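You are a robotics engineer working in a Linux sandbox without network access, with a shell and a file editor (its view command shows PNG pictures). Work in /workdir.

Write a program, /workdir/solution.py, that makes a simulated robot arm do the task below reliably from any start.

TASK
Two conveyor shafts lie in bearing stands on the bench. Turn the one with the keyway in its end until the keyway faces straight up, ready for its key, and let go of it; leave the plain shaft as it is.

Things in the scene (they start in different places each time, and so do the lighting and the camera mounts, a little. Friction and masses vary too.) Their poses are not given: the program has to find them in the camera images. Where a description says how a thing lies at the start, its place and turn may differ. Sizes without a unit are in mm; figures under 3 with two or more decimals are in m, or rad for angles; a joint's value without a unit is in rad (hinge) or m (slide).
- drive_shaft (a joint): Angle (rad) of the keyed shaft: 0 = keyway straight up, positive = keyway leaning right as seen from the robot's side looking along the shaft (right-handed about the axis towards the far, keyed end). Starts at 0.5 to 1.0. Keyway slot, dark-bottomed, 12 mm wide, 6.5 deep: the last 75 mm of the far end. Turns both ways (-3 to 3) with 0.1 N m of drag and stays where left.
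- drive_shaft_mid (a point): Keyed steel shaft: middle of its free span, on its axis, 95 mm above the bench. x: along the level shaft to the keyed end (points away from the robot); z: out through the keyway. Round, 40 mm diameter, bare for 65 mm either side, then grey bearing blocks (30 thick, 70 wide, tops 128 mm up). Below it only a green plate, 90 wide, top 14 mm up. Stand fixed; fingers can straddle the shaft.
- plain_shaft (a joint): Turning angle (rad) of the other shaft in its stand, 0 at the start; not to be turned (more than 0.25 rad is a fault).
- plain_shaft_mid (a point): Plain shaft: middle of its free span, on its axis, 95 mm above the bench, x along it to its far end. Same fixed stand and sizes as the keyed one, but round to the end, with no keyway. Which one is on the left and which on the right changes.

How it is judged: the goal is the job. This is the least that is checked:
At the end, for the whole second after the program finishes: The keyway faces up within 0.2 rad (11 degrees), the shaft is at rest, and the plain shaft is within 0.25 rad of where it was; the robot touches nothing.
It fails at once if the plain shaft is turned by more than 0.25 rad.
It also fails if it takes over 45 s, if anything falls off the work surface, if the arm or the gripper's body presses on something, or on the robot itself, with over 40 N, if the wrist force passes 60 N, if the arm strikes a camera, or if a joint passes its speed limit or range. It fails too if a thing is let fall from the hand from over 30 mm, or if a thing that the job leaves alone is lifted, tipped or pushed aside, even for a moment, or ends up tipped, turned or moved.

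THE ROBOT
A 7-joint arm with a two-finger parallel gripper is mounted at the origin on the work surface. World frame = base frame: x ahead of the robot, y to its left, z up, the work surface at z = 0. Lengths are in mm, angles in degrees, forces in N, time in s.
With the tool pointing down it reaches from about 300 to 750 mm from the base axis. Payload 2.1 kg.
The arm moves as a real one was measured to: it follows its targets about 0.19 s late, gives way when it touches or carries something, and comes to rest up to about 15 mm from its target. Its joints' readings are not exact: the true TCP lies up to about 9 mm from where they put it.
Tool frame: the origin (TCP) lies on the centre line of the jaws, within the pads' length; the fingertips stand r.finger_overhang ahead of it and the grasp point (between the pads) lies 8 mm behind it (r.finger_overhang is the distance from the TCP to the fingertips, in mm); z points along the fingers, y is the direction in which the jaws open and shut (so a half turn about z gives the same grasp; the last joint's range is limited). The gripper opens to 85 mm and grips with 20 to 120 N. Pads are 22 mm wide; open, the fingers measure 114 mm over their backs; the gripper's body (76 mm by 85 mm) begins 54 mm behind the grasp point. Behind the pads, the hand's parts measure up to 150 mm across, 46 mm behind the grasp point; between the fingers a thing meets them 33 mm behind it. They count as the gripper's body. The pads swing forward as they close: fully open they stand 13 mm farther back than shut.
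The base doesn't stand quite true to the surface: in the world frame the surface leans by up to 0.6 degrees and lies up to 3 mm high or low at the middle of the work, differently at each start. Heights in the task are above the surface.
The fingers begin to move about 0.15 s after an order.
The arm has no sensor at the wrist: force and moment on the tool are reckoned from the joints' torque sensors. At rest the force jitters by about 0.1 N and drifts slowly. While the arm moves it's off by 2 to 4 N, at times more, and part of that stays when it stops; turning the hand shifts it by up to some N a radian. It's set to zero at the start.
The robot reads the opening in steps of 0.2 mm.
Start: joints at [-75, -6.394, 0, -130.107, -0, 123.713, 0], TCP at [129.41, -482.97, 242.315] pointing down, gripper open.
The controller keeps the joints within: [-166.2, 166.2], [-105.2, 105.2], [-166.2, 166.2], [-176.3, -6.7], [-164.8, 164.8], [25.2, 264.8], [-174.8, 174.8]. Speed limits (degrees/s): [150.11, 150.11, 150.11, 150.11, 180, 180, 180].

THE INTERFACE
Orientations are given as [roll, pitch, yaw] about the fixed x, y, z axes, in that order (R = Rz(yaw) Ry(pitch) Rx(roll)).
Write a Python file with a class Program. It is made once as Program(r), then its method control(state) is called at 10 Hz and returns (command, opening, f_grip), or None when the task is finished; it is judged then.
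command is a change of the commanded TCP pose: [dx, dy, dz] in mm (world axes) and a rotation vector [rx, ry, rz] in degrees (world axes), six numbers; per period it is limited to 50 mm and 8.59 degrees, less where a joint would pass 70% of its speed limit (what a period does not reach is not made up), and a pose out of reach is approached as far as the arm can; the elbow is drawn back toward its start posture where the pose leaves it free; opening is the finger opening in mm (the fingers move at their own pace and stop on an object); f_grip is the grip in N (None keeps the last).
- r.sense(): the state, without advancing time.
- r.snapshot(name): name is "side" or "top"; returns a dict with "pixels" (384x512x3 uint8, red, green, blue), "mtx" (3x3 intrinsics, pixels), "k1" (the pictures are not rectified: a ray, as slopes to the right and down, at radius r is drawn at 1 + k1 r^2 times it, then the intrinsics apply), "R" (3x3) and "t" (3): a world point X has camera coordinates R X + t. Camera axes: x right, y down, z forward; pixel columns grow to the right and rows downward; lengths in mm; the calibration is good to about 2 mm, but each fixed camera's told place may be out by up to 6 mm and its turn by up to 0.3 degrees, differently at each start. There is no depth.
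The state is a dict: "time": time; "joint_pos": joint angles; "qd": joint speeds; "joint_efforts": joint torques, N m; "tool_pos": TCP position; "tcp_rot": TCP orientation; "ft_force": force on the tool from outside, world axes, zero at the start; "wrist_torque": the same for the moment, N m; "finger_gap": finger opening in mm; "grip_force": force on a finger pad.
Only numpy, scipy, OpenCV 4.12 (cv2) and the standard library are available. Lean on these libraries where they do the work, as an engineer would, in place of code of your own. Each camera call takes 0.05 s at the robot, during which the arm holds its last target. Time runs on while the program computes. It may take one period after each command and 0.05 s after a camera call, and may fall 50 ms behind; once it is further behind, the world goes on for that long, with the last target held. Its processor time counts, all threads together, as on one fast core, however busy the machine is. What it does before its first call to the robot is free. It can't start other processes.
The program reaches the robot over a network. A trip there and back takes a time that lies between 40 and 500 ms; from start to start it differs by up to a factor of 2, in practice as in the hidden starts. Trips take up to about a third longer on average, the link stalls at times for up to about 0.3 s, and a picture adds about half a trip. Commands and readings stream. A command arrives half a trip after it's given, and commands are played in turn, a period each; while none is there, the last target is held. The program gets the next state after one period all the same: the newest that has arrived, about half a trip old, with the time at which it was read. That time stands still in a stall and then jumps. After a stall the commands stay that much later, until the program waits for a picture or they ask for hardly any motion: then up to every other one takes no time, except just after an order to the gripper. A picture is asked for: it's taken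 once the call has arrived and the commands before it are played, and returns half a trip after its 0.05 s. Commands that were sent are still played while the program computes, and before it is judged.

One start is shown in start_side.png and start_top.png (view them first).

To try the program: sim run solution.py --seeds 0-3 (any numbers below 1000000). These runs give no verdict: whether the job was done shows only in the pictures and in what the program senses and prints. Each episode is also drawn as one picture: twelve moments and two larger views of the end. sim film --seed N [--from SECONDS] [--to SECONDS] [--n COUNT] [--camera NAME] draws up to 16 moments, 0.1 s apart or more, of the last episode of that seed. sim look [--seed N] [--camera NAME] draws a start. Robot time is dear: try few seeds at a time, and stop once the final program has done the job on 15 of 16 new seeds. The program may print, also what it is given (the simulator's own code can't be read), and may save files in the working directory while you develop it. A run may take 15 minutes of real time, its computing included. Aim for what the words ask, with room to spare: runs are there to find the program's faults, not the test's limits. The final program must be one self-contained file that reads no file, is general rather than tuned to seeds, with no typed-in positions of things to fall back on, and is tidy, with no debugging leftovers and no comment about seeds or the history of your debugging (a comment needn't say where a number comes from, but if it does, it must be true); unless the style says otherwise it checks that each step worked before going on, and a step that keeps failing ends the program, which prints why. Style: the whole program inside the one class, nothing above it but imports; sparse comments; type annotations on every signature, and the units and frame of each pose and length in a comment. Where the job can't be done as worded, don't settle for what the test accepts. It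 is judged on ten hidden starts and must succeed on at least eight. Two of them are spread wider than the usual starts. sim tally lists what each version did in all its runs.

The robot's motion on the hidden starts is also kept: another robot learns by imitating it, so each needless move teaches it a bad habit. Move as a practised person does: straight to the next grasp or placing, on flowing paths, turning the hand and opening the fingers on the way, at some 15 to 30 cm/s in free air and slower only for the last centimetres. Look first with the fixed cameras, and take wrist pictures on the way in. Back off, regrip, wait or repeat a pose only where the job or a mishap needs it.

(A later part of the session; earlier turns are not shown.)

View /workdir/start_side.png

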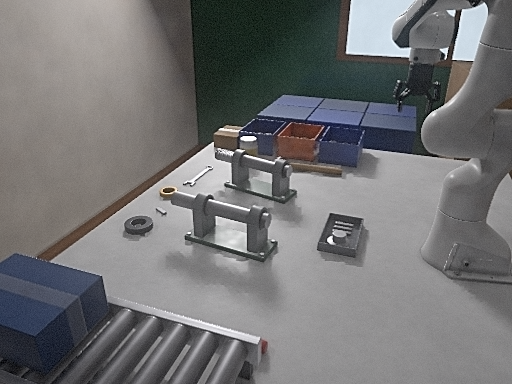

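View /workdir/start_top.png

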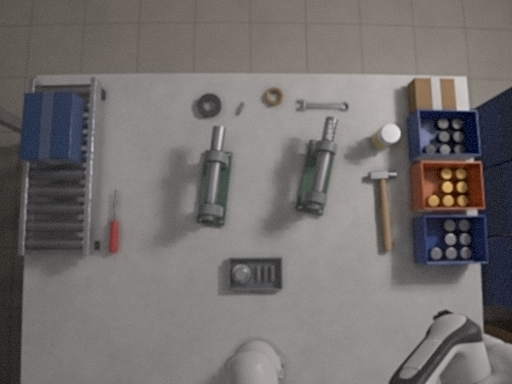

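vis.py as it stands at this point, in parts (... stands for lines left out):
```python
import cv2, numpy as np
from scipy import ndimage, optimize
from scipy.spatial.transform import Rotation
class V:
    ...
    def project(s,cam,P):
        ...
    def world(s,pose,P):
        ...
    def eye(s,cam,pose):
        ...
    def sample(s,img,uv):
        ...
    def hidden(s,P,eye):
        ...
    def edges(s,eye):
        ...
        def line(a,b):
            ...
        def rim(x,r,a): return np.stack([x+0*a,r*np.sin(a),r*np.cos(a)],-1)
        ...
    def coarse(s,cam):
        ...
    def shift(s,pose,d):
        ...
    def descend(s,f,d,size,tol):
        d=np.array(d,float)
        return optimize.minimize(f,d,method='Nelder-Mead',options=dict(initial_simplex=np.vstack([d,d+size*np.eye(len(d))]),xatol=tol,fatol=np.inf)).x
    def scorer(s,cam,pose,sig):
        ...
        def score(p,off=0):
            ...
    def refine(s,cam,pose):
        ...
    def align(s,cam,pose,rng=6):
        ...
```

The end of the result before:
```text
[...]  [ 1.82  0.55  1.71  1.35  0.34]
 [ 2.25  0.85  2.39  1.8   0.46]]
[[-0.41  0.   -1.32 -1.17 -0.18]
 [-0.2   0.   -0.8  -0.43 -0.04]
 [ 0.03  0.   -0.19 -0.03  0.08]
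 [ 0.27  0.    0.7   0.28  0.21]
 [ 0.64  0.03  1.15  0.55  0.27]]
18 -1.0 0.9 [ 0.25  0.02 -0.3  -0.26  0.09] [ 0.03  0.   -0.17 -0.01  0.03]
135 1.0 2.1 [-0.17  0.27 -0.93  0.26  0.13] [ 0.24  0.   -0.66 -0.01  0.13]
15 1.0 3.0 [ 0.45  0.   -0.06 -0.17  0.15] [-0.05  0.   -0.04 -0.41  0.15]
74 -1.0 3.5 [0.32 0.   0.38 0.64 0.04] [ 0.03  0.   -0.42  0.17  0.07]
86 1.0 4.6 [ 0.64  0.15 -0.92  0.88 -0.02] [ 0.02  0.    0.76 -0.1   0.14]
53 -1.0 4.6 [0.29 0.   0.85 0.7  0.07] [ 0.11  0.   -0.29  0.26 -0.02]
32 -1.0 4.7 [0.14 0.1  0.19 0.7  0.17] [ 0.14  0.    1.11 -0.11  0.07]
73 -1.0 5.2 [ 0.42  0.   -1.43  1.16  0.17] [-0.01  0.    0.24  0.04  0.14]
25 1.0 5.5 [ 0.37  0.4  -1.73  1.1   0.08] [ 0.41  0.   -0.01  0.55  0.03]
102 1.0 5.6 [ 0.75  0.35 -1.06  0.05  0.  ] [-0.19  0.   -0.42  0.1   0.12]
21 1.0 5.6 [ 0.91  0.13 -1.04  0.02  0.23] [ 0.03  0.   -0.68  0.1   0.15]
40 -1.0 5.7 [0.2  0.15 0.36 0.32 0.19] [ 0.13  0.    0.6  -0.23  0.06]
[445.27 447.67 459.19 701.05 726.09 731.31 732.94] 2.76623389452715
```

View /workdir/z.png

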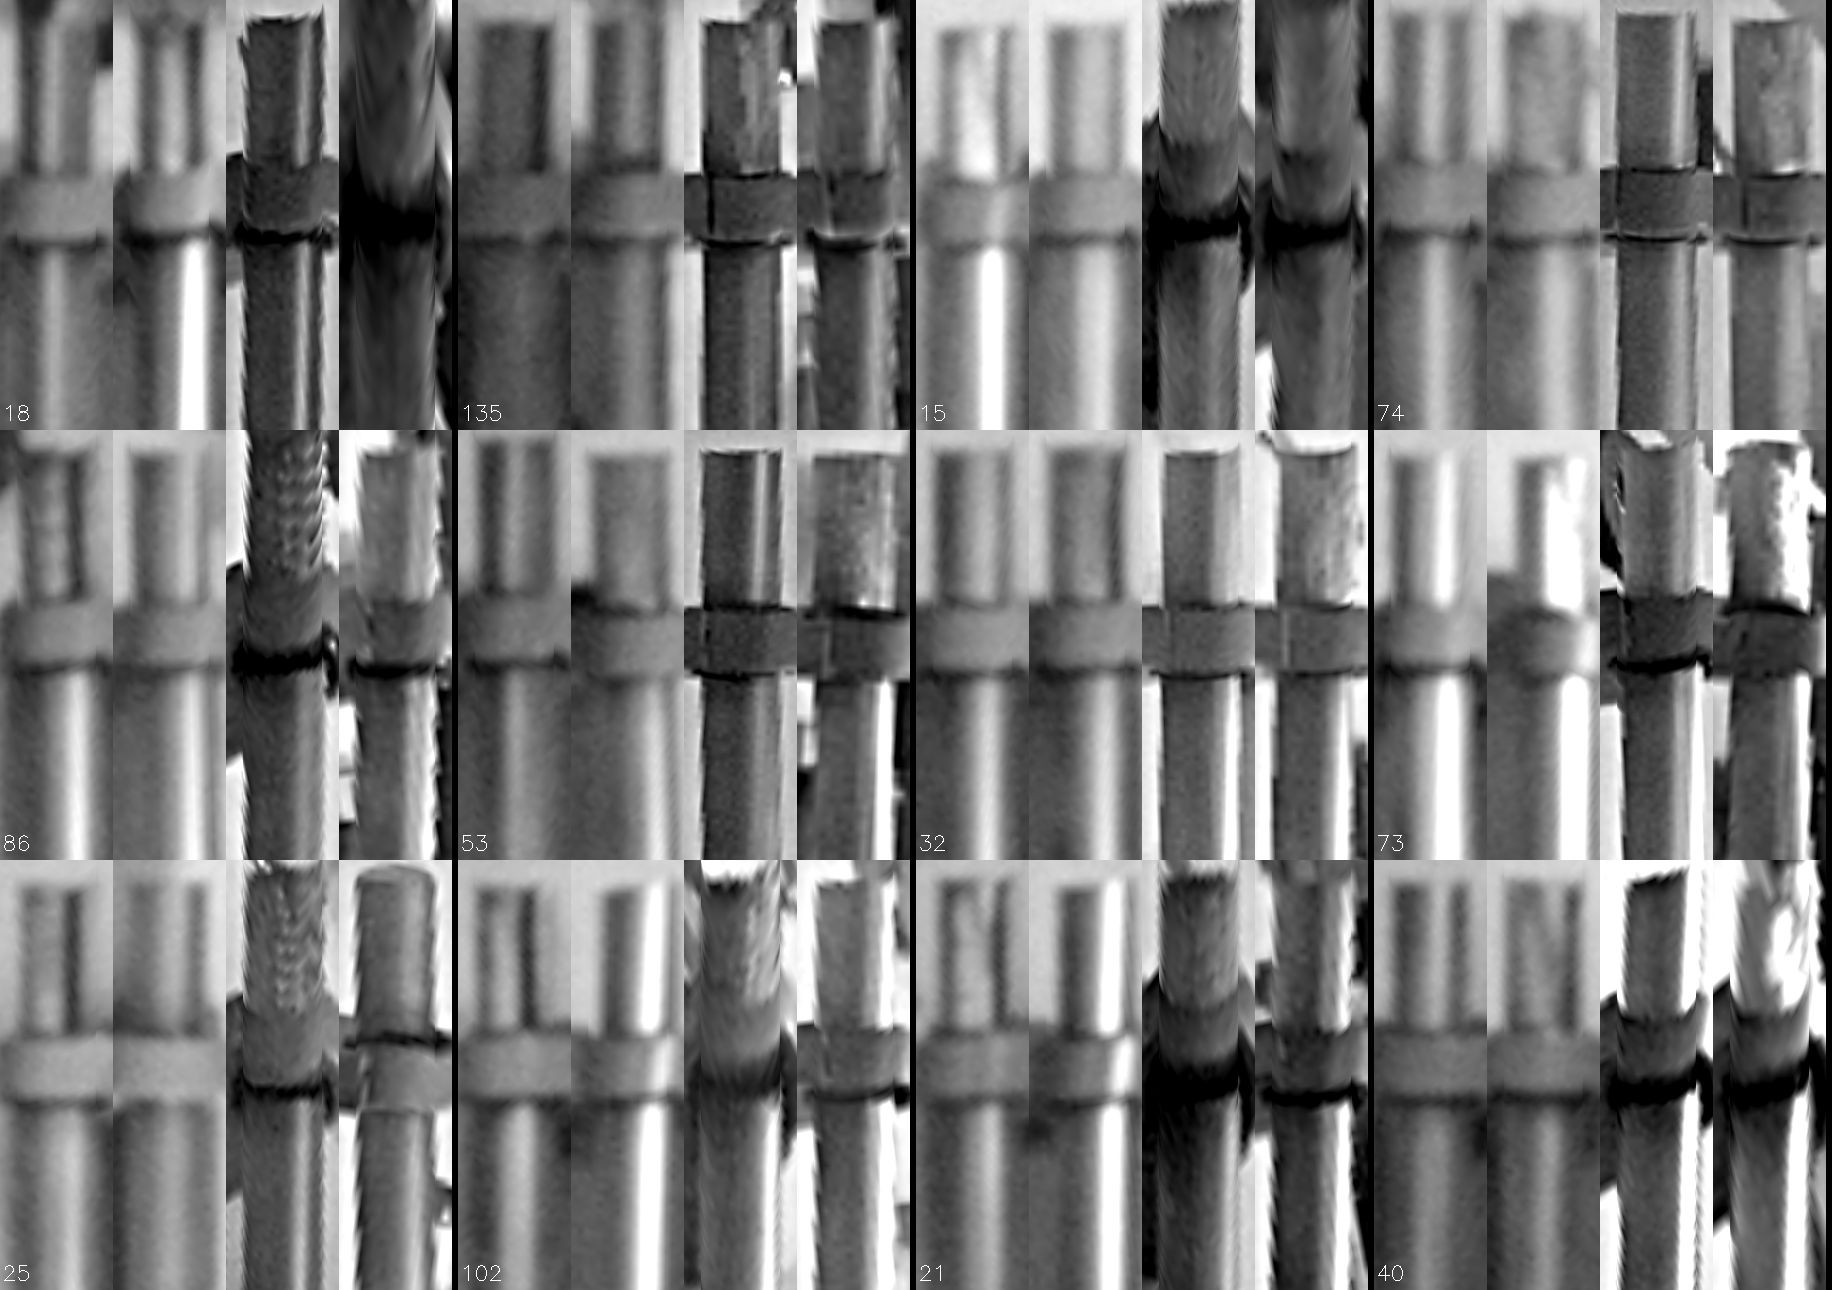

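```bash
cd /workdir; cat > solution.py <<'E'
from collections.abc import Callable, Generator
from typing import Any

import cv2
import numpy as np
from scipy import interpolate, ndimage, optimize
from scipy.spatial.transform import Rotation


class Program:
    """Finds the keyed shaft, grips its free span and rolls the hand about it until the keyway is up."""

    # Lengths are in mm, angles in rad, forces in N, times in s; world frame unless noted.
    # A stand pose is [x, y, z, yaw] of the middle of its shaft's free span.
    # Stand frame: origin there, x along the shaft to its far end, z up.
    # Keyway angle and hand lean are right-handed about the stand's x, 0 = up.
    RADIUS = 20.0  # mm, shaft
    HEIGHT = 95.0  # mm, shaft axis above the bench
    TAIL, TIP = -110.0, 172.0  # mm, stand x of the shaft's ends
    BLOCK_IN, BLOCK_OUT = 65.0, 95.0  # mm, stand |x| of the bearing blocks' faces
    BLOCK_Y, BLOCK_RADIUS = 35.0, 33.0  # mm, their half width and rounded top
    PLATE_X, PLATE_Y, PLATE_Z = 120.0, 45.0, -81.0  # mm, stand frame, a top corner of the plate
    SLOT_RADIUS = 16.3  # mm from the axis, halfway between the keyway's bottom and lips
    GRIP_X = -10.0  # mm, stand x of the grip
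    GRIP_DEPTH = 6.0  # mm, TCP beyond the shaft axis along tool z
    PITCH = 0.15  # rad, wrist tipped back so that the top camera sees the keyway
    OPEN, GRIP_FORCE = 85.0, 30.0  # mm, N
    PERIOD = 0.1  # s

    def __init__(self, r: Any) -> None:
        self.r = r
        self.state = r.sense()
        self.pos = np.array(self.state["tool_pos"], float)  # commanded TCP, mm, world
        self.rot = self.tool_rot()  # commanded tool orientation, world
        self.opening = self.OPEN
        self.tare = np.zeros(3)
        self.steps = self.job()

    def control(self, state: dict) -> tuple[np.ndarray, float, float] | None:
        self.state = state
        try:
            return next(self.steps, None)
        except RuntimeError as error:
            print(f"Stopped: {error}")
            return None

    # The job

    def job(self) -> Generator:
        top, side = self.picture("top", 3), self.picture("side", 2)
        stand = self.keyed_stand(top, side)
        angle = self.keyway_angle(top, stand)
        # A keyway whose bottom is out of sight leans far over.
        angle = 0.9 if angle is None else float(np.clip(angle, 0.45, 1.05))
        last_lean = np.clip(self.view_angle(top, stand) - 0.3, -0.55, -angle / 2)
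        self.lean = last_lean + angle
        self.frame = Rotation.from_euler("z", stand[3])
        try:
            yield from self.approach(stand)
            yield from self.grip()
            for _ in range(4):
                yield from self.turn(-angle)
                angle = self.keyway_angle(self.picture("top", 1), stand)
                if angle is None:
                    raise RuntimeError("no keyway to be seen after the turn")
                if abs(angle) < 0.08:
                    break
            else:
                raise RuntimeError(f"the keyway stays {angle:.2f} rad from upright")
        except RuntimeError:
            yield from self.let_go()
            raise
        yield from self.let_go()
        angle = self.keyway_angle(self.picture("top", 1), stand)
        print(f"Done: keyway at {angle}")

    def approach(self, stand: np.ndarray) -> Generator:
        """One sweep over the bench and down along the fingers, until they straddle the shaft."""
        rot = self.frame * Rotation.from_euler("XYX", [self.lean, -self.PITCH, np.pi])
        ahead = rot.apply([0, 0, 1])
        goal = self.to_world(stand, np.array([self.GRIP_X, 0, 0])) + self.GRIP_DEPTH * ahead
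        above = goal - 170 * ahead
        via = (self.pos + above) / 2
        via[:2] *= max(1, 450 / np.linalg.norm(via[:2]))  # mm from the base axis
        corners = [self.pos, via, above, goal - 100 * ahead, goal]
        path = interpolate.BSpline([0, 0, 0, 0, 0.5, 1, 1, 1, 1], corners, 3)(np.linspace(0, 1, 200))
        along = np.r_[0, np.cumsum(np.linalg.norm(np.diff(path, axis=0), axis=1))]
        point = interpolate.make_interp_spline(along, path, k=1)
        first_rot, swing = self.rot, (rot * self.rot.inv()).as_rotvec()
        gone = speed = 0.0  # mm, mm/s
        while gone < along[-1]:
            speed = min(speed + 70, 280, 45 + 2.0 * (along[-1] - gone))
            gone = min(gone + speed * self.PERIOD, along[-1])
            share = self.ease(gone / (along[-1] - 70))
            yield self.command(point(gone), Rotation.from_rotvec(share * swing) * first_rot)
        yield from self.settle()

    def grip(self) -> Generator:
        self.tare = np.array(self.state["ft_force"])
        self.opening = 0.0
        for _ in range(30):
            yield self.command(self.pos, self.rot)
            if self.state["grip_force"] > 10 and abs(self.state["finger_gap"] - 2 * self.RADIUS) < 4:
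                return
        raise RuntimeError("the fingers did not close on the shaft")

    def turn(self, angle: float) -> Generator:
        count = int(np.ceil(4 + abs(angle) / 0.07))
        for share in np.diff(self.ease(np.linspace(0, 1, count + 1))):
            rot = Rotation.from_rotvec(self.frame.apply([share * angle, 0, 0])) * self.rot
            depth = [0, 0, self.GRIP_DEPTH]
            yield self.command(self.pos - self.rot.apply(depth) + rot.apply(depth), rot)
        self.lean += angle
        yield from self.settle()

    def let_go(self) -> Generator:
        self.opening = self.OPEN
        for _ in range(25):
            yield self.command(self.pos, self.rot)
            if self.state["finger_gap"] > 60:
                break
        else:
            raise RuntimeError("the fingers did not open")
        start, back = self.pos, self.rot.apply([0, 0, -80])
        for share in self.ease(np.linspace(0, 1, 8)[1:]):
            yield self.command(start + share * back, self.rot)
        yield from self.settle()

    def settle(self) -> Generator:
        for i in range(20):
            yield self.command(self.pos, self.rot)
            if i > 2 and np.abs(self.state["qd"]).max() < 1.0:
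                return

    def command(self, pos: np.ndarray, rot: Rotation) -> tuple[np.ndarray, float, float]:
        """The order that takes the commanded TCP to pos (mm, world) and rot (world)."""
        change = np.r_[pos - self.pos, (rot * self.rot.inv()).as_rotvec(degrees=True)]
        self.pos, self.rot = pos, rot
        return change, self.opening, self.GRIP_FORCE

    def tool_rot(self) -> Rotation:
        return Rotation.from_euler("xyz", self.state["tcp_rot"], degrees=True)

    @staticmethod
    def ease(share: np.ndarray | float) -> np.ndarray | float:
        share = np.clip(share, 0, 1)
        return share * share * (3 - 2 * share)

    # Reading the shafts

    def keyed_stand(self, top: dict, side: dict) -> np.ndarray:
        stands = [self.fit_stand(top, pose) for pose in self.find_plates(top)]
        marks = [self.keyway_marks(top, self.aligned(side, pose), pose) for pose in stands]
        self.marks = marks
        return stands[int(np.argmax(marks))]

    def keyway_marks(self, top: dict, side: dict, stand: np.ndarray) -> float:
        """How unlike its smooth free span a shaft's end looks: rougher, with a dark line to the right."""
        across = np.arange(-14.0, 15.0)  # mm from the axis
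        marks = 0.0
        for cam in (top, side):
            eye = self.eye(cam, stand)
            covered = np.clip(-29 * eye[0] / np.hypot(eye[1], eye[2]), 0, 34)  # mm behind the block
            end = self.strip(cam, stand, np.linspace(106 + covered, 164, 36), across)
            span = self.strip(cam, stand, np.linspace(-15, 43, 36), across)
            marks += max(0, np.log(self.roughness(end) / self.roughness(span)))
            shade = np.log(end.mean(0))
            if cam is top:
                marks += 4 * max(0, shade[across < 0].min() - shade[across > 2].min())
            else:
                marks += 2.5 * (shade - np.log(span.mean(0)))[2:16].mean()
        return marks

    @staticmethod
    def roughness(strip: np.ndarray) -> float:
        trend = np.vander(np.linspace(-1, 1, len(strip)), 3)
        rest = strip - trend @ np.linalg.lstsq(trend, strip, rcond=None)[0]
        return float(np.median(rest[:, 2:-2].std(0))) + 0.1

    def keyway_angle(self, top: dict, stand: np.ndarray) -> float | None:
        across = np.arange(-15, 15.1, 0.25)
        shade = self.strip(top, stand, np.arange(108.0, 166.0), across).mean(0)
        i = shade.argmin()
        if shade[i] > 0.85 * np.median(shade) or i in (0, len(across) - 1):
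            return None
        return self.view_angle(top, stand) + float(np.arcsin(across[i] / self.SLOT_RADIUS))

    def strip(self, cam: dict, stand: np.ndarray, along: np.ndarray, across: np.ndarray) -> np.ndarray:
        """Grey levels on the shaft: rows at stand x, columns to the right of the axis as seen (mm)."""
        x, right = np.meshgrid(along, across, indexing="ij")
        near = np.sqrt(np.maximum(self.RADIUS**2 - right**2, 0))
        facing = Rotation.from_euler("x", self.view_angle(cam, stand)).as_matrix()
        points = np.stack([x, -right, near], -1) @ facing.T
        return self.sample(cam["grey"], self.project(cam, self.to_world(stand, points)))

    # Finding the stands

    def find_plates(self, top: dict) -> list[np.ndarray]:
        """Rough poses of the two stands, from their green plates."""
        x, y = np.meshgrid(np.arange(200, 900, 4.0), np.arange(-500, 500, 4.0), indexing="ij")
        bench = np.stack([x, y, np.full_like(x, self.HEIGHT + self.PLATE_Z)], -1)  # mm, world
        seen = self.project(top, bench)
        colours = cv2.split(cv2.GaussianBlur(top["pixels"], (0, 0), 0.7))
        red, green, blue = (c / np.median(self.sample(c, seen[::4, ::4])) for c in colours)
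        tint = np.minimum(green - red, 2 * (green - blue)) / (green + 0.2)
        tint = np.clip(2 * tint / np.percentile(self.sample(tint, seen), 99.3) - 0.4, 0, 1)
        mask = self.sample(tint, seen) > 0.5
        labels, count = ndimage.label(ndimage.binary_dilation(mask, iterations=6))
        if count < 2:
            raise RuntimeError("two green plates are not to be seen")
        largest = np.argsort(np.bincount(labels[mask]))[-2:]
        return [self.fit_plate(top, tint, bench[mask & (labels == i)]) for i in largest]

    def fit_plate(self, top: dict, tint: np.ndarray, patch: np.ndarray) -> np.ndarray:
        """The stand pose whose uncovered plate matches a green patch (points, mm, world)."""
        centre, (width, length), degrees = cv2.minAreaRect(patch[:, :2].astype(np.float32))
        yaw = np.radians((degrees + 90 * (length > width) + 90) % 180 - 90)
        pose = np.array([*centre, self.HEIGHT, yaw])
        x, y = np.mgrid[-140:141:7, -62:63:4].reshape(2, -1)  # mm, stand frame
        points = np.c_[x, y, np.full(len(x), self.PLATE_Z)]
        on_plate = (abs(x) < self.PLATE_X) & (abs(y) < self.PLATE_Y)
        weight = np.where(on_plate & ~self.hidden(points, self.eye(top, pose)), 1.0, -1.0)

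        def match(step: np.ndarray) -> float:
            return weight @ self.sample(tint, self.project(top, self.to_world(self.shifted(pose, step), points)))

        start = max(np.mgrid[-30:31:15, -32:33:8, 0:1].reshape(3, -1).T, key=match)
        return self.shifted(pose, self.climb(match, start, 5, 0.5))

    def fit_stand(self, top: dict, pose: np.ndarray) -> np.ndarray:
        """Refines a stand pose on the picture's edges."""
        for blur in (1.3, 0.7):
            match = self.edge_match(top, pose, blur)
            step = self.climb(lambda d: match(self.shifted(pose, d), np.zeros(2)), np.zeros(3), 2, 0.05)
            pose = self.shifted(pose, step)
        if match(pose, np.zeros(2)) < 2.2:
            raise RuntimeError("a green patch does not have the outline of a stand")
        return pose

    def aligned(self, cam: dict, stand: np.ndarray) -> dict:
        """The camera with its calibration error at this stand taken out."""
        match = self.edge_match(cam, stand, 1.0)
        start = max(np.mgrid[-8:9:2, -8:9:2].reshape(2, -1).T, key=lambda d: match(stand, d))
        mtx = np.array(cam["mtx"])
        mtx[:2, 2] += self.climb(lambda d: match(stand, d), start, 1, 0.05)
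        return {**cam, "mtx": mtx}

    def edge_match(self, cam: dict, near: np.ndarray, blur: float) -> Callable:
        """Scores stand poses close to `near`, with a shift in pixels, by the contrast along their edges."""
        eye = self.eye(cam, near)
        edges = self.edges(eye)
        seen = ~self.hidden(edges.reshape(-1, 3), eye).reshape(edges.shape[:2])
        keep = seen.sum(1) > 3
        edges, seen = edges[keep], seen[keep]
        tangent = np.gradient(self.project(cam, self.to_world(near, edges)), axis=1)
        tangent *= seen[..., None] / np.linalg.norm(tangent, axis=2, keepdims=True)
        right, down = (ndimage.gaussian_filter(cam["grey"], blur, order=o) for o in ((0, 1), (1, 0)))

        def match(pose: np.ndarray, shift: np.ndarray) -> float:
            at = self.project(cam, self.to_world(pose, edges)) + shift
            contrast = self.sample(right, at) * tangent[..., 1] - self.sample(down, at) * tangent[..., 0]
            return float(np.sqrt(1 + abs(contrast.mean(1))).mean())

        return match

    def edges(self, eye: np.ndarray) -> np.ndarray:
        """A stand's edges as seen from eye, in short runs of points (all mm, stand frame)."""
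        share = np.linspace(0, 1, 8)
        view = np.arctan2(eye[1], eye[2])
        inner, outer = self.BLOCK_IN, self.BLOCK_OUT
        px, py, pz = self.PLATE_X, self.PLATE_Y, self.PLATE_Z

        def rim(x: float, radius: float, angle: np.ndarray | float) -> np.ndarray:
            return np.stack([np.full_like(angle, x), radius * np.sin(angle), radius * np.cos(angle)], -1)

        runs = [rim(self.TIP, self.RADIUS, view + 2 * share - 1 + np.pi * (eye[0] > self.TIP))]
        lines = []
        for sign in (-1, 1):
            limb = view + sign * np.pi / 2
            for a, b, radius in ((-inner, inner, self.RADIUS), (outer, self.TIP, self.RADIUS),
                                 (-outer, -inner, self.BLOCK_RADIUS), (inner, outer, self.BLOCK_RADIUS)):
                lines.append((rim(a, radius, limb), rim(b, radius, limb)))
            z = -self.HEIGHT if sign * eye[1] > py else pz
            lines.append(((-px, sign * py, z), (px, sign * py, z)))
            z = -self.HEIGHT if sign * eye[0] > px else pz
            lines.append(((sign * px, -py, z), (sign * px, py, z)))
            for x in (-outer, -inner, inner, outer):
                runs.append(rim(x, self.BLOCK_RADIUS, sign * 1.3 * share))
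                if eye[2] < 0.7 * np.linalg.norm(eye):
                    lines.append(((x, sign * self.BLOCK_Y, pz), (x, sign * self.BLOCK_Y, 0)))
        for a, b in np.array(lines):
            count = max(1, round(np.linalg.norm(b - a) / 35))
            runs += [a + np.outer((i + 0.1 + 0.8 * share) / count, b - a) for i in range(count)]
        return np.array(runs)

    def hidden(self, points: np.ndarray, eye: np.ndarray) -> np.ndarray:
        """Which points the stand itself hides from eye (both mm, stand frame)."""
        rays = (eye - points) / np.linalg.norm(eye - points, axis=1, keepdims=True)
        x, y, z = np.moveaxis(points[:, None] + rays[:, None] * np.arange(3, 170, 4.0)[:, None], -1, 0)
        radius = np.hypot(y, z) + 0.5
        shaft = (radius < self.RADIUS) & (x > self.TAIL) & (x < self.TIP)
        block = (abs(x) > self.BLOCK_IN + 0.3) & (abs(x) < self.BLOCK_OUT - 0.3)
        block &= (radius < self.BLOCK_RADIUS) | ((abs(y) < self.BLOCK_Y - 0.3) & (z < 0))
        plate = (abs(x) < self.PLATE_X) & (abs(y) < self.PLATE_Y) & (z < self.PLATE_Z)
        return (shaft | block | plate).any(1)

    # Cameras and geometry

    def picture(self, name: str, count: int) -> dict:
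        shots = [self.r.snapshot(name) for _ in range(count)]
        pixels = np.mean([shot["pixels"] for shot in shots], 0, dtype=np.float32)
        return {**shots[0], "pixels": pixels, "grey": pixels.mean(2)}

    def eye(self, cam: dict, stand: np.ndarray) -> np.ndarray:
        """The camera's place, mm, stand frame."""
        return Rotation.from_euler("z", -stand[3]).apply(-cam["R"].T @ cam["t"] - stand[:3])

    def view_angle(self, cam: dict, stand: np.ndarray) -> float:
        """The keyway angle that would face the camera."""
        eye = self.eye(cam, stand)
        return float(np.arctan2(-eye[1], eye[2]))

    def shifted(self, pose: np.ndarray, step: np.ndarray) -> np.ndarray:
        """A stand pose moved by step: x and y in mm in its own frame, yaw in 0.01 rad."""
        return np.r_[self.to_world(pose, np.array([step[0], step[1], 0.0])), pose[3] + step[2] / 100]

    @staticmethod
    def to_world(stand: np.ndarray, points: np.ndarray) -> np.ndarray:
        """Stand frame to world frame, mm."""
        cos, sin = np.cos(stand[3]), np.sin(stand[3])
        return points @ np.array([[cos, sin, 0], [-sin, cos, 0], [0, 0, 1]]) + stand[:3]

    @staticmethod
    def project(cam: dict, points: np.ndarray) -> np.ndarray:
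        """World points (mm) to pixels (column, row)."""
        local = points @ cam["R"].T + cam["t"]
        ray = local[..., :2] / local[..., 2:]
        ray *= 1 + cam["k1"] * (ray**2).sum(-1, keepdims=True)
        return ray * np.diag(cam["mtx"])[:2] + cam["mtx"][:2, 2]

    @staticmethod
    def sample(image: np.ndarray, at: np.ndarray) -> np.ndarray:
        return ndimage.map_coordinates(image, [at[..., 1], at[..., 0]], order=1, mode="nearest")

    @staticmethod
    def climb(score: Callable, start: np.ndarray, size: float, tolerance: float) -> np.ndarray:
        simplex = np.vstack([start, start + size * np.eye(len(start))])
        options = {"initial_simplex": simplex, "xatol": tolerance, "fatol": np.inf}
        return optimize.minimize(lambda x: -score(x), start, method="Nelder-Mead", options=options).x
E
cat > wrap.txt <<'E'

import pickle, os
Base = Program
class Program(Base):
    def __init__(self, r):
        self.L=dict(log=[],pics=[],ang=[]); super().__init__(r)
    def picture(self,n,c):
        p=super().picture(n,c); self.L['pics'].append((n,p)); return p
    def keyway_marks(self,*a):
        m=super().keyway_marks(*a); print('stand',a[2].round(2),'marks %.2f'%m); return m
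    def keyway_angle(self,top,stand,*a):
        x=super().keyway_angle(top,stand,*a); self.L['stand']=stand; self.L['ang'].append(x); print('t %.1f angle'%self.state['time'],x); return x
    def control(self,s):
        c=super().control(s); g=self.steps; n=[]
        while g is not None: n.append(g.gi_code.co_name); g=g.gi_yieldfrom
        self.L['log'].append(dict(s,ph='/'.join(n[1:]),pos=self.pos.copy(),rot=self.rot.as_quat(),op=self.opening))
        if c is None:
            f='d/r%06d.pkl'%(int(abs(self.L['pics'][0][1]['t'][0])*1e6)%1000000); print('FILE',f); pickle.dump(self.L,open(f,'wb'))
        return c
E
cat > go.sh <<'E'
cat solution.py wrap.txt > dev.py; sim run dev.py --seeds $1 | tee out.txt | grep -v FILE
awk '/^seed/{s=$2+0} /FILE/{system("mv "$2" d/run"s".pkl")}' out.txt
E
cat > show.py <<'E'
import pickle,sys,numpy as np
from scipy.spatial.transform import Rotation as R
np.set_printoptions(formatter={'float':lambda x:'%6.1f'%x},linewidth=200)
L=pickle.load(open(f'd/run{sys.argv[1]}.pkl','rb'))
for l in L['log'][int(sys.argv[2]):]:
    r=R.from_quat(l['rot']); m=R.from_euler('xyz',l['tcp_rot'],degrees=True)
    print('%5.2f %-16s'%(l['time'],l['ph']),'e',r.inv().apply(l['tool_pos']-l['pos']),'r',(r.inv()*m).as_rotvec(degrees=True),'F',r.inv().apply(l['ft_force']),'%5.1f %4.1f qd %.1f'%(l['finger_gap'],l['grip_force'],abs(l['qd']).max()))
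E
sh go.sh 0-1; python3 show.py 0 20; python3 show.py 1 15
```

```text
seed 0: ran (11.51 s, 0.05 s of it while the program computed)
  peaks (forces smoothed over 0.04 s; joint_speed as a share of its limit): {'wrist_N': 10.83, 'joint_speed': 0.44}
  printed:
    stand [5.6086e+02 2.4972e+02 9.5000e+01 1.0000e-01] marks 3.61
    stand [ 6.3677e+02 -1.2784e+02  9.5000e+01  5.0000e-02] marks 0.29
    t 0.0 angle 1.29120779093053
    t 8.2 angle 0.07179424325975226
    t 10.0 angle 0.056324636225745045
    Done: keyway at 0.056324636225745045
seed 1: ran (14.13 s, 0.06 s of it while the program computed)
  peaks (forces smoothed over 0.04 s; joint_speed as a share of its limit): {'wrist_N': 13.68, 'joint_speed': 0.67}
  printed:
    stand [ 4.2738e+02  2.5730e+02  9.5000e+01 -1.0000e-02] marks 0.27
    stand [ 582.3  -170.39   95.      0.78] marks 3.41
    t 0.0 angle 0.708300935204974
    t 10.3 angle -0.024375788422170752
    t 12.5 angle -0.04005312951697437
    Done: keyway at -0.04005312951697437
seed 0 drawn, picture: /workdir/pics/film_6_0.png
seed 1 drawn, picture: /workdir/pics/film_6_1.png
2 run
 2.98 approach         e [ -15.2   98.8  -45.8] r [  -6.5    2.6   14.9] F [  -3.5    1.8   -0.9]  85.1  0.0 qd 28.7
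 3.08 approach         e [ -22.9   96.0  -48.7] r [  -6.3    2.2   14.5] F [  -3.6    1.4   -0.9]  85.1  0.0 qd 28.3
 3.18 approach         e [ -28.9   93.4  -51.6] r [  -6.1    1.9   14.0] F [  -4.0    2.2   -1.7]  85.1  0.0 qd 28.0
 3.28 approach         e [ -32.7   91.1  -54.8] r [  -5.8    1.8   13.4] F [  -4.4    1.4   -1.1]  85.1  0.0 qd 27.5
 3.38 approach         e [ -35.8   90.6  -59.3] r [  -5.7    1.7   12.9] F [  -4.1    1.4   -1.5]  85.1  0.0 qd 26.7
 3.48 approach         e [ -36.7   86.3  -61.6] r [  -5.2    1.5   11.8] F [  -4.8    1.1   -1.5]  85.1  0.0 qd 26.2
 3.58 approach         e [ -38.0   83.2  -65.5] r [  -4.8    1.3   10.7] F [  -4.4    1.3   -1.6]  85.1  0.0 qd 25.3
 3.68 approach         e [ -38.9   79.2  -70.4] r [  -4.3    1.1    9.6] F [  -4.8    1.2   -1.5]  85.1  0.0 qd 24.4
 3.78 approach         e [ -38.6   73.1  -76.8] r [  -3.8    0.8    8.3] F [  -4.9    1.4   -2.2]  85.1  0.0 qd 23.6
 3.88 approach         e [ -36.5   63.7  -85.2] r [  -3.3    0.6    6.8] F [  -4.2    1.9   -2.0]  85.1  0.0 qd 22.7
 3.98 approach         e [ -31.9   50.7  -94.4] r [  -2.8    0.3    5.2] F [  -5.5    0.5   -2.5]  85.1  0.0 qd 23.6
 4.08 approach         e [ -25.5   35.7  -97.3] r [  -2.2    0.1    3.5] F [  -4.7    1.7   -2.3]  85.1  0.0 qd 26.5
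 4.18 approach         e [ -19.4   21.7  -93.7] r [  -1.6   -0.1    2.1] F [  -5.5    1.4   -2.2]  85.1  0.0 qd 30.5
 4.28 approach         e [ -14.8   11.1  -83.9] r [  -1.2   -0.3    1.1] F [  -5.4    1.0   -1.9]  85.1  0.0 qd 34.0
 4.38 approach         e [ -12.5    5.4  -72.2] r [  -1.0   -0.5    0.5] F [  -5.2    0.4   -2.3]  85.1  0.0 qd 34.4
 4.48 approach         e [ -11.6    3.3  -55.8] r [  -0.9   -0.8    0.3] F [  -5.7    0.0   -2.1]  85.1  0.0 qd 31.1
 4.58 approach         e [ -11.4    4.0  -43.6] r [  -0.8   -1.0    0.3] F [  -5.4    1.4   -1.9]  85.1  0.0 qd 26.0
 4.68 approach         e [ -10.9    5.1  -34.3] r [  -0.8   -1.1    0.3] F [  -5.5    1.6   -1.9]  85.1  0.0 qd 20.4
 4.78 approach         e [ -10.1    5.9  -24.0] r [  -0.7   -1.1    0.3] F [  -6.0    1.8   -2.0]  85.1  0.0 qd 15.5
 4.88 approach/settle  e [  -9.2    6.0  -15.5] r [  -0.7   -1.1    0.3] F [  -5.4    1.5   -1.9]  85.1  0.0 qd 11.5
 4.98 approach/settle  e [  -8.6    5.7   -8.9] r [  -0.6   -1.1    0.3] F [  -5.8    2.1   -2.2]  85.1  0.0 qd 8.7
 5.08 approach/settle  e [  -8.2    5.4   -4.3] r [  -0.6   -1.1    0.3] F [  -5.4    1.5   -2.4]  85.1  0.0 qd 5.4
 5.17 approach/settle  e [  -7.8    5.2   -2.3] r [  -0.5   -1.1    0.3] F [  -6.3    1.8   -3.0]  85.1  0.0 qd 2.2
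 5.28 grip             e [  -7.2    4.9   -1.9] r [  -0.5   -1.1    0.3] F [  -6.0    2.1   -3.0]  85.1  0.0 qd 0.6
 5.38 grip             e [  -6.5    4.5   -2.2] r [  -0.4   -1.0    0.3] F [  -5.8    1.3   -2.4]  85.1  0.0 qd 0.7
 5.47 grip             e [  -6.2    4.3   -2.3] r [  -0.4   -1.0    0.3] F [  -5.9    1.7   -2.6]  85.1  0.0 qd 0.5
 5.58 grip             e [  -6.1    4.2   -2.3] r [  -0.4   -0.9    0.3] F [  -5.9    2.0   -2.4]  79.5  0.0 qd 0.6
 5.68 grip             e [  -6.1    4.1   -2.3] r [  -0.4   -0.9    0.3] F [  -5.9    2.2   -2.4]  65.8  0.0 qd 0.5
 5.78 grip             e [  -6.2    3.8   -2.2] r [  -0.3   -0.9    0.3] F [  -5.7    2.0   -2.3]  51.1  0.0 qd 0.5
 5.88 turn             e [  -6.3    9.1   -2.7] r [  -0.1   -0.8    0.6] F [  -9.5   -2.3    2.6]  39.3 31.1 qd 7.0
 5.98 turn             e [  -6.5    8.8   -2.4] r [   1.3   -0.8    0.7] F [  -7.7    3.5   -5.5]  39.3 32.1 qd 0.3
 6.08 turn             e [  -6.6    8.7   -2.1] r [   3.4   -0.9    1.0] F [  -7.8    3.7   -5.7]  39.3 32.3 qd 0.2
 6.18 turn             e [  -6.6    8.4   -1.7] r [   6.2   -0.9    1.4] F [  -7.9    3.8   -6.9]  39.3 32.3 qd 0.9
 6.28 turn             e [  -6.7    8.1   -1.2] r [   9.4   -0.9    1.7] F [  -8.6    3.5   -7.5]  39.3 31.9 qd 6.4
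 6.38 turn             e [  -6.7    7.8   -0.7] r [  12.3   -1.0    2.1] F [  -9.4    3.9   -8.9]  39.3 31.9 qd 26.6
 6.47 turn             e [  -6.6    7.5   -0.1] r [  14.7   -1.2    2.4] F [ -11.3    4.6   -9.3]  39.3 31.9 qd 41.8
 6.58 turn             e [  -6.5    7.4    0.4] r [  16.0   -1.5    2.5] F [ -11.5    5.0   -8.4]  39.3 31.9 qd 57.0
 6.67 turn             e [  -6.5    7.1    1.0] r [  17.4   -1.7    2.6] F [ -10.5    4.8   -7.1]  39.3 31.8 qd 67.4
 6.78 turn             e [  -6.4    6.9    1.6] r [  17.7   -1.6    2.7] F [  -9.0    6.1   -5.2]  39.3 31.7 qd 76.7
 6.88 turn             e [  -6.2    6.7    2.1] r [  18.0   -1.3    2.7] F [  -8.7    6.3   -5.6]  39.3 31.7 qd 79.9
 6.97 turn             e [  -6.1    6.4    2.5] r [  18.5   -0.7    2.8] F [  -7.3    5.8   -1.1]  39.3 31.3 qd 78.3
 7.08 turn             e [  -6.1    6.2    3.0] r [  18.3   -0.3    2.9] F [  -4.7    5.2    1.6]  39.3 31.0 qd 72.0
 7.18 turn             e [  -6.0    6.2    3.6] r [  17.4   -0.2    2.8] F [  -3.5    4.7    2.8]  39.3 31.0 qd 62.0
 7.28 turn             e [  -6.0    6.4    4.1] r [  16.4   -0.3    2.6] F [  -3.4    5.3    3.6]  39.3 30.9 qd 52.1
 7.38 turn             e [  -5.9    6.6    4.6] r [  15.0   -0.4    2.4] F [  -3.6    5.4    3.8]  39.3 30.9 qd 42.3
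 7.48 turn             e [  -5.8    6.9    4.9] r [  13.0   -0.4    2.1] F [  -3.3    5.3    4.1]  39.3 30.9 qd 34.5
 7.58 turn             e [  -5.7    7.3    5.2] r [  10.9   -0.5    1.9] F [  -3.9    4.7    3.7]  39.3 30.8 qd 32.2
 7.67 turn             e [  -5.6    7.9    5.3] r [   8.0   -0.5    1.5] F [  -4.6    4.9    3.3]  39.3 30.9 qd 28.5
 7.78 turn/settle      e [  -5.4    8.5    5.3] r [   5.0   -0.6    1.1] F [  -4.6    4.8    3.1]  39.3 30.9 qd 22.9
 7.88 turn/settle      e [  -5.3    8.9    5.2] r [   2.9   -0.6    0.8] F [  -5.5    6.7    2.3]  39.3 30.9 qd 16.6
 7.98 turn/settle      e [  -5.2    9.2    5.2] r [   1.6   -0.7    0.6] F [  -6.3    7.0    2.4]  39.3 31.0 qd 9.2
 8.08 turn/settle      e [  -5.1    9.4    5.2] r [   1.0   -0.7    0.6] F [  -6.2    6.3    2.0]  39.3 31.0 qd 3.5
 8.18 let_go           e [  -5.1    9.4    5.2] r [   0.9   -0.8    0.5] F [  -6.5    5.9    2.0]  39.3 31.0 qd 0.6
 8.47 let_go           e [  -5.1    9.4    5.2] r [   0.9   -0.8    0.5] F [  -6.7    5.8    1.9]  39.3 31.0 qd 0.2
 8.57 let_go           e [  -5.1    9.4    5.2] r [   0.8   -0.8    0.5] F [  -6.7    5.8    1.9]  39.3 31.0 qd 0.2
 8.68 let_go           e [  -5.0    8.6    5.2] r [   0.8   -0.7    0.5] F [  -5.8    2.0    2.0]  47.6  0.0 qd 2.4
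 8.78 let_go           e [  -4.5    5.2    8.0] r [   0.9   -0.5    0.2] F [  -5.4    1.6    2.4]  62.3  0.0 qd 3.2
 8.88 let_go           e [  -4.4    2.3   18.1] r [   0.9   -0.3   -0.0] F [  -6.0    1.2    2.0]  76.2  0.0 qd 2.0
 8.97 let_go           e [  -4.3    1.2   33.3] r [   0.9   -0.2   -0.1] F [  -6.4    2.4    2.4]  84.9  0.0 qd 0.7
 9.07 let_go           e [  -3.6    0.8   49.6] r [   0.9   -0.1   -0.1] F [  -7.3    2.9    2.9]  85.1  0.0 qd 1.9
 9.18 let_go           e [  -1.4   -0.2   61.9] r [   1.0    0.1   -0.1] F [  -6.1    2.0    2.7]  85.1  0.0 qd 7.3
 9.28 let_go           e [   0.8   -1.6   65.6] r [   0.7    0.2   -0.1] F [  -6.0    1.9    2.5]  85.1  0.0 qd 15.2
 9.38 let_go           e [   2.7   -3.0   56.6] r [   0.4    0.4   -0.2] F [  -5.9    1.3    3.7]  85.1  0.0 qd 20.2
 9.45 let_go/settle    e [   3.9   -3.6   43.8] r [   0.3    0.7   -0.3] F [  -5.9    1.5    2.9]  85.1  0.0 qd 21.0
 9.57 let_go/settle    e [   4.9   -3.6   23.5] r [   0.1    1.0   -0.3] F [  -6.6    1.3    1.8]  85.1  0.0 qd 17.5
 9.68 let_go/settle    e [   5.0   -2.9    9.7] r [   0.1    1.2   -0.2] F [  -6.4    2.8    1.8]  85.1  0.0 qd 9.2
 9.78 let_go/settle    e [   4.9   -2.1    4.1] r [   0.2    1.3   -0.1] F [  -6.3    2.1    2.4]  85.1  0.0 qd 2.5
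 9.88 let_go/settle    e [   4.6   -1.5    3.7] r [   0.1    1.3   -0.1] F [  -5.9    1.8    2.9]  85.1  0.0 qd 1.5
 9.97                  e [   4.4   -1.3    3.8] r [   0.1    1.2   -0.1] F [  -6.2    2.6    2.3]  85.1  0.0 qd 0.2
 2.72 approach         e [-125.1   24.7  -17.6] r [  -6.2    1.6   38.1] F [   1.6   -2.5    1.2]  85.1  0.0 qd 60.3
 2.83 approach         e [-125.0    8.3  -20.8] r [  -6.0    1.4   35.8] F [   2.0   -2.5   -0.0]  85.1  0.0 qd 59.6
 2.93 approach         e [-122.5   -5.2  -24.7] r [  -5.7    1.1   32.7] F [   2.1   -3.3   -0.4]  85.1  0.0 qd 56.8
 3.03 approach         e [-119.7  -15.8  -32.1] r [  -5.3    0.8   29.6] F [   3.5   -2.4    1.0]  85.1  0.0 qd 52.3
 3.12 approach         e [-113.6  -23.0  -46.2] r [  -4.9    0.7   26.4] F [   3.4   -2.9    0.6]  85.1  0.0 qd 47.2
 3.22 approach         e [ -98.3  -25.3  -66.3] r [  -4.3    0.6   22.4] F [   3.6   -3.4    0.4]  85.1  0.0 qd 41.4
 3.33 approach         e [ -72.0  -21.8  -82.8] r [  -3.4    0.7   16.5] F [   3.4   -3.6    0.2]  85.1  0.0 qd 33.2
 3.42 approach         e [ -46.7  -17.1  -92.3] r [  -2.5    1.0   11.3] F [   4.1   -4.0    0.2]  85.1  0.0 qd 30.2
 3.52 approach         e [ -25.5  -14.7  -92.8] r [  -1.3    0.9    7.0] F [   5.3   -2.9   -0.4]  85.1  0.0 qd 30.0
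 3.62 approach         e [ -11.2  -12.9  -84.3] r [  -0.2    0.6    4.0] F [   4.4   -3.0    0.3]  85.1  0.0 qd 27.8
 3.73 approach         e [  -3.2  -10.3  -69.5] r [   0.4    0.5    2.2] F [   4.7   -4.2    1.1]  85.1  0.0 qd 26.2
 3.82 approach         e [   0.7   -7.5  -56.1] r [   0.9    0.6    1.5] F [   4.4   -4.1    1.5]  85.1  0.0 qd 22.6
 3.92 approach         e [   2.2   -5.0  -41.3] r [   1.2    0.7    1.2] F [   4.6   -3.2    0.0]  85.1  0.0 qd 18.0
 4.03 approach         e [   1.9   -3.7  -29.8] r [   1.3    0.8    1.1] F [   2.4   -4.4    1.1]  85.1  0.0 qd 14.2
 4.13 approach/settle  e [   1.3   -3.1  -18.4] r [   1.3    0.7    1.0] F [   3.2   -3.0    0.4]  85.1  0.0 qd 10.7
 4.23 approach/settle  e [   1.1   -3.0  -10.9] r [   1.2    0.6    1.0] F [   3.2   -3.4    0.8]  85.1  0.0 qd 8.4
 4.33 approach/settle  e [   1.0   -3.1   -5.2] r [   1.1    0.5    0.9] F [   2.9   -4.7    0.4]  85.1  0.0 qd 6.0
 4.42 approach/settle  e [   0.9   -3.2   -1.6] r [   1.1    0.4    0.9] F [   2.3   -3.8    0.8]  85.1  0.0 qd 3.9
 4.53 approach/settle  e [   0.6   -3.1    0.1] r [   1.1    0.2    0.8] F [   2.8   -3.3    1.0]  85.1  0.0 qd 3.2
 4.62 approach/settle  e [   0.2   -2.7    0.4] r [   1.0    0.1    0.8] F [   2.8   -3.6    0.3]  85.1  0.0 qd 2.7
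 4.72 approach/settle  e [  -0.4   -2.4    0.6] r [   0.9    0.0    0.7] F [   3.1   -4.1    0.5]  85.1  0.0 qd 2.8
 4.83 approach/settle  e [  -1.0   -2.2    0.9] r [   0.9   -0.1    0.7] F [   3.8   -4.2   -0.2]  85.1  0.0 qd 2.6
 4.92 approach/settle  e [  -1.4   -2.1    1.1] r [   0.9   -0.2    0.6] F [   3.4   -3.9   -0.2]  85.1  0.0 qd 2.7
 5.03 approach/settle  e [  -1.7   -1.9    1.4] r [   0.8   -0.3    0.6] F [   3.6   -3.6   -0.3]  85.1  0.0 qd 2.4
 5.13 approach/settle  e [  -2.0   -1.8    1.6] r [   0.8   -0.4    0.6] F [   4.1   -3.9   -0.6]  85.1  0.0 qd 2.6
 5.22 approach/settle  e [  -2.2   -1.8    1.8] r [   0.8   -0.5    0.5] F [   4.4   -4.3   -0.7]  85.1  0.0 qd 2.4
 5.33 approach/settle  e [  -2.3   -1.8    2.1] r [   0.8   -0.5    0.5] F [   4.4   -4.5   -0.8]  85.1  0.0 qd 2.2
 5.42 approach/settle  e [  -2.3   -1.8    2.3] r [   0.8   -0.5    0.5] F [   4.1   -4.3   -0.9]  85.1  0.0 qd 2.3
 5.53 approach/settle  e [  -2.4   -1.8    2.4] r [   0.8   -0.5    0.5] F [   4.1   -4.3   -1.0]  85.1  0.0 qd 2.1
 5.62 approach/settle  e [  -2.4   -1.8    2.6] r [   0.8   -0.5    0.5] F [   3.8   -4.5   -0.9]  85.1  0.0 qd 2.0
 5.72 approach/settle  e [  -2.5   -1.8    2.8] r [   0.8   -0.5    0.5] F [   3.6   -4.5   -0.8]  85.1  0.0 qd 2.1
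 5.83 approach/settle  e [  -2.5   -1.8    3.0] r [   0.8   -0.5    0.5] F [   3.6   -4.2   -1.0]  85.1  0.0 qd 1.8
 5.93 approach/settle  e [  -2.5   -1.8    3.1] r [   0.8   -0.5    0.5] F [   3.6   -4.6   -0.9]  85.1  0.0 qd 1.8
 6.03 approach/settle  e [  -2.5   -1.8    3.3] r [   0.8   -0.5    0.5] F [   3.3   -4.6   -1.0]  85.1  0.0 qd 1.9
 6.12 grip             e [  -2.6   -1.8    3.4] r [   0.8   -0.5    0.5] F [   3.4   -4.6   -0.8]  85.1  0.0 qd 1.7
 6.22 grip             e [  -2.6   -1.8    3.5] r [   0.8   -0.5    0.5] F [   3.3   -4.9   -0.8]  85.1  0.0 qd 1.6
 6.33 grip             e [  -2.6   -1.8    3.6] r [   0.8   -0.5    0.5] F [   3.1   -5.1   -0.6]  85.1  0.0 qd 1.4
 6.42 grip             e [  -2.6   -1.8    3.8] r [   0.8   -0.5    0.5] F [   3.1   -5.2   -0.7]  85.1  0.0 qd 1.6
 6.52 grip             e [  -2.7   -1.7    3.9] r [   0.8   -0.5    0.5] F [   2.9   -4.2   -1.4]  75.1  1.6 qd 4.8
 6.62 grip             e [  -2.7    5.7    0.7] r [  -0.4   -0.2    0.6] F [   4.9    5.3    2.1]  59.8  4.7 qd 11.6
 6.72 grip             e [  -2.8   13.0   -1.7] r [  -1.6    0.1    0.5] F [   5.0    9.5    4.3]  44.7  6.8 qd 10.4
 6.83 turn             e [  -2.8   15.8   -2.4] r [  -1.5    0.3    0.6] F [   3.2    1.6   -3.6]  39.1 35.0 qd 0.6
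 6.93 turn             e [  -2.9   15.7   -1.9] r [  -0.0    0.2    0.8] F [   3.1    0.9   -2.1]  39.1 34.8 qd 0.7
 7.03 turn             e [  -3.0   15.5   -1.3] r [   2.2    0.2    1.1] F [   3.3    0.9   -3.2]  39.1 34.9 qd 0.7
 7.13 turn             e [  -3.1   15.3   -0.6] r [   5.0    0.1    1.5] F [   3.0    1.2   -2.9]  39.1 34.8 qd 1.2
 7.22 turn             e [  -3.2   14.9    0.3] r [   8.4    0.1    2.0] F [   2.4    1.4   -1.9]  39.1 34.7 qd 2.0
 7.33 turn             e [  -3.3   14.6    1.2] r [  11.8   -0.0    2.5] F [   1.0   -0.9   -4.6]  39.1 34.9 qd 10.7
 7.42 turn             e [  -3.3   14.1    2.1] r [  14.5    0.1    3.0] F [  -0.6   -1.5   -5.6]  39.1 35.0 qd 26.3
 7.53 turn             e [  -3.2   13.6    3.0] r [  16.3    0.3    3.3] F [  -0.9   -2.1   -6.7]  39.1 35.2 qd 38.7
 7.62 turn             e [  -3.0   13.1    3.8] r [  17.3    0.4    3.2] F [   0.2   -1.4   -5.6]  39.1 35.0 qd 48.3
 7.72 turn             e [  -2.8   12.5    4.4] r [  17.6    0.5    3.2] F [   1.1   -0.9   -7.1]  39.1 35.0 qd 55.3
 7.83 turn             e [  -2.5   12.0    5.0] r [  17.1    0.4    3.0] F [   0.9   -1.8   -7.1]  39.1 35.0 qd 59.7
 7.92 turn             e [  -2.1   11.6    5.4] r [  15.9    0.2    2.7] F [   1.0   -1.4   -6.5]  39.1 35.0 qd 61.2
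 8.03 turn             e [  -1.6   11.2    5.6] r [  14.0    0.1    2.4] F [   2.8   -1.0   -6.2]  39.1 34.9 qd 60.1
 8.12 turn             e [  -1.2   10.9    5.7] r [  11.5   -0.0    1.9] F [   3.9   -1.1   -6.2]  39.1 34.9 qd 56.9
 8.22 turn             e [  -0.8   10.8    5.5] r [   8.4    0.0    1.4] F [   5.6   -1.0    0.2]  39.1 34.4 qd 65.9
 8.32 turn/settle      e [  -0.4   10.8    5.3] r [   5.6    0.1    0.9] F [   4.3    1.0    1.2]  39.1 34.2 qd 70.7
 8.43 turn/settle      e [  -0.2   10.9    5.0] r [   2.9    0.1    0.5] F [   3.8    0.2    2.6]  39.1 34.1 qd 60.9
 8.53 turn/settle      e [   0.0   11.0    4.8] r [   1.1   -0.0    0.1] F [   3.7    0.7    2.4]  39.1 34.0 qd 39.9
 8.63 turn/settle      e [   0.1   11.1    4.7] r [   0.1   -0.2   -0.1] F [   3.8    0.3    2.0]  39.1 33.9 qd 16.7
 8.73 turn/settle      e [   0.1   11.1    4.7] r [  -0.2   -0.2   -0.1] F [   3.9    0.2    3.1]  39.1 33.9 qd 4.4
 8.83 turn/settle      e [   0.1   11.2    4.7] r [  -0.2   -0.3   -0.0] F [   3.7    0.1    3.0]  39.1 34.0 qd 1.9
 8.93 turn/settle      e [   0.1   11.2    4.7] r [  -0.2   -0.3    0.0] F [   4.4   -0.1    3.3]  39.1 34.0 qd 3.6
 9.03 turn/settle      e [   0.0   11.2    4.7] r [  -0.2   -0.3    0.0] F [   4.4   -0.2    3.5]  39.1 34.0 qd 5.3
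 9.12 turn/settle      e [   0.0   11.3    4.7] r [  -0.2   -0.3    0.0] F [   4.5   -0.2    3.5]  39.1 34.0 qd 5.5
 9.22 turn/settle      e [   0.0   11.3    4.7] r [  -0.3   -0.4    0.0] F [   4.9   -0.2    3.6]  39.1 34.0 qd 5.4
 9.32 turn/settle      e [  -0.0   11.4    4.7] r [  -0.3   -0.4    0.0] F [   5.1   -0.5    3.6]  39.1 34.0 qd 5.2
 9.43 turn/settle      e [  -0.0   11.4    4.7] r [  -0.3   -0.4    0.0] F [   5.0   -0.5    3.7]  39.1 34.0 qd 5.2
 9.53 turn/settle      e [  -0.0   11.4    4.7] r [  -0.3   -0.4    0.0] F [   5.0   -0.5    3.2]  39.1 34.0 qd 5.0
 9.62 turn/settle      e [  -0.0   11.4    4.7] r [  -0.3   -0.4   -0.0] F [   5.0   -0.4    2.9]  39.1 34.0 qd 5.1
 9.73 turn/settle      e [  -0.0   11.4    4.7] r [  -0.3   -0.4   -0.0] F [   4.9   -0.4    2.4]  39.1 34.0 qd 4.8
 9.83 turn/settle      e [  -0.0   11.5    4.7] r [  -0.4   -0.4   -0.0] F [   4.8   -0.5    2.1]  39.1 34.1 qd 4.7
 9.93 turn/settle      e [  -0.0   11.5    4.7] r [  -0.4   -0.4   -0.0] F [   4.7   -0.6    1.8]  39.1 34.1 qd 4.6
10.03 turn/settle      e [  -0.1   11.5    4.7] r [  -0.4   -0.4   -0.0] F [   4.5   -0.6    1.7]  39.1 34.1 qd 4.4
10.12 turn/settle      e [  -0.1   11.5    4.7] r [  -0.4   -0.4   -0.0] F [   4.5   -0.6    1.5]  39.1 34.1 qd 4.2
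10.22 turn/settle      e [  -0.1   11.5    4.7] r [  -0.4   -0.4   -0.0] F [   4.5   -0.5    1.4]  39.1 34.1 qd 4.0
10.32 let_go           e [  -0.1   11.6    4.7] r [  -0.4   -0.4   -0.0] F [   4.4   -0.4    1.2]  39.1 34.1 qd 3.8
10.70 let_go           e [  -0.1   11.6    4.7] r [  -0.4   -0.4   -0.0] F [   4.4   -0.4    0.9]  39.1 34.2 qd 1.1
10.81 let_go           e [  -0.1   11.6    4.7] r [  -0.4   -0.4   -0.0] F [   4.4   -0.3    1.0]  39.1 34.2 qd 0.2
10.91 let_go           e [  -0.1   11.5    4.8] r [  -0.4   -0.4    0.0] F [   3.6   -4.2   -2.5]  41.6  0.0 qd 2.0
11.00 let_go           e [  -1.3    7.0    5.5] r [  -0.0   -0.6    0.2] F [   4.3   -4.5   -1.5]  54.6  0.0 qd 5.2
11.11 let_go           e [  -2.4    1.7   10.7] r [   0.4   -0.7    0.3] F [   4.0   -5.4   -1.0]  70.4  0.0 qd 3.0
11.20 let_go           e [  -2.7   -0.2   22.4] r [   0.6   -0.7    0.4] F [   3.6   -4.2   -1.7]  82.6  0.0 qd 3.1
11.30 let_go           e [  -2.8   -0.4   38.0] r [   0.6   -0.8    0.4] F [   3.2   -4.0   -1.4]  85.1  0.0 qd 2.9
11.40 let_go           e [  -2.9   -0.2   55.0] r [   0.5   -0.8    0.4] F [   3.4   -3.8   -1.4]  85.1  0.0 qd 4.2
11.50 let_go           e [  -2.3    0.3   69.0] r [   0.4   -0.7    0.4] F [   3.7   -3.9   -0.6]  85.1  0.0 qd 12.0
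11.60 let_go           e [  -2.2    2.9   73.9] r [  -0.1   -0.8    0.3] F [   3.7   -5.9    0.1]  85.1  0.0 qd 35.1
11.70 let_go           e [  -2.2    8.1   65.7] r [  -1.1   -0.8    0.0] F [   3.5   -5.9   -0.3]  85.1  0.0 qd 64.5
11.80 let_go/settle    e [  -1.6   12.6   48.9] r [  -1.8   -1.0   -0.1] F [   2.9   -5.4   -0.8]  85.1  0.0 qd 84.8
11.91 let_go/settle    e [   0.1   15.5   29.8] r [  -2.2   -1.0   -0.2] F [   4.3   -5.1   -1.0]  85.1  0.0 qd 99.8
12.01 let_go/settle    e [   2.3   15.0   14.9] r [  -2.2   -0.7   -0.1] F [   3.8   -4.2   -1.5]  85.1  0.0 qd 82.5
12.10 let_go/settle    e [   4.3   11.3    6.9] r [  -1.8   -0.4    0.1] F [   3.7   -4.4   -2.0]  85.1  0.0 qd 46.0
12.20 let_go/settle    e [   4.4    6.5    3.8] r [  -1.3   -0.2    0.2] F [   4.3   -5.0   -1.7]  85.1  0.0 qd 15.4
12.30 let_go/settle    e [   2.3    3.8    3.6] r [  -1.1   -0.3    0.2] F [   4.2   -4.1   -2.9]  85.1  0.0 qd 4.4
12.40 let_go/settle    e [   0.1    2.9    3.9] r [  -1.0   -0.5    0.3] F [   3.7   -4.5   -1.9]  85.1  0.0 qd 1.3
12.50                  e [  -1.0    3.0    4.0] r [  -1.0   -0.5    0.3] F [   4.1   -4.5   -2.9]  85.1  0.0 qd 0.7
```

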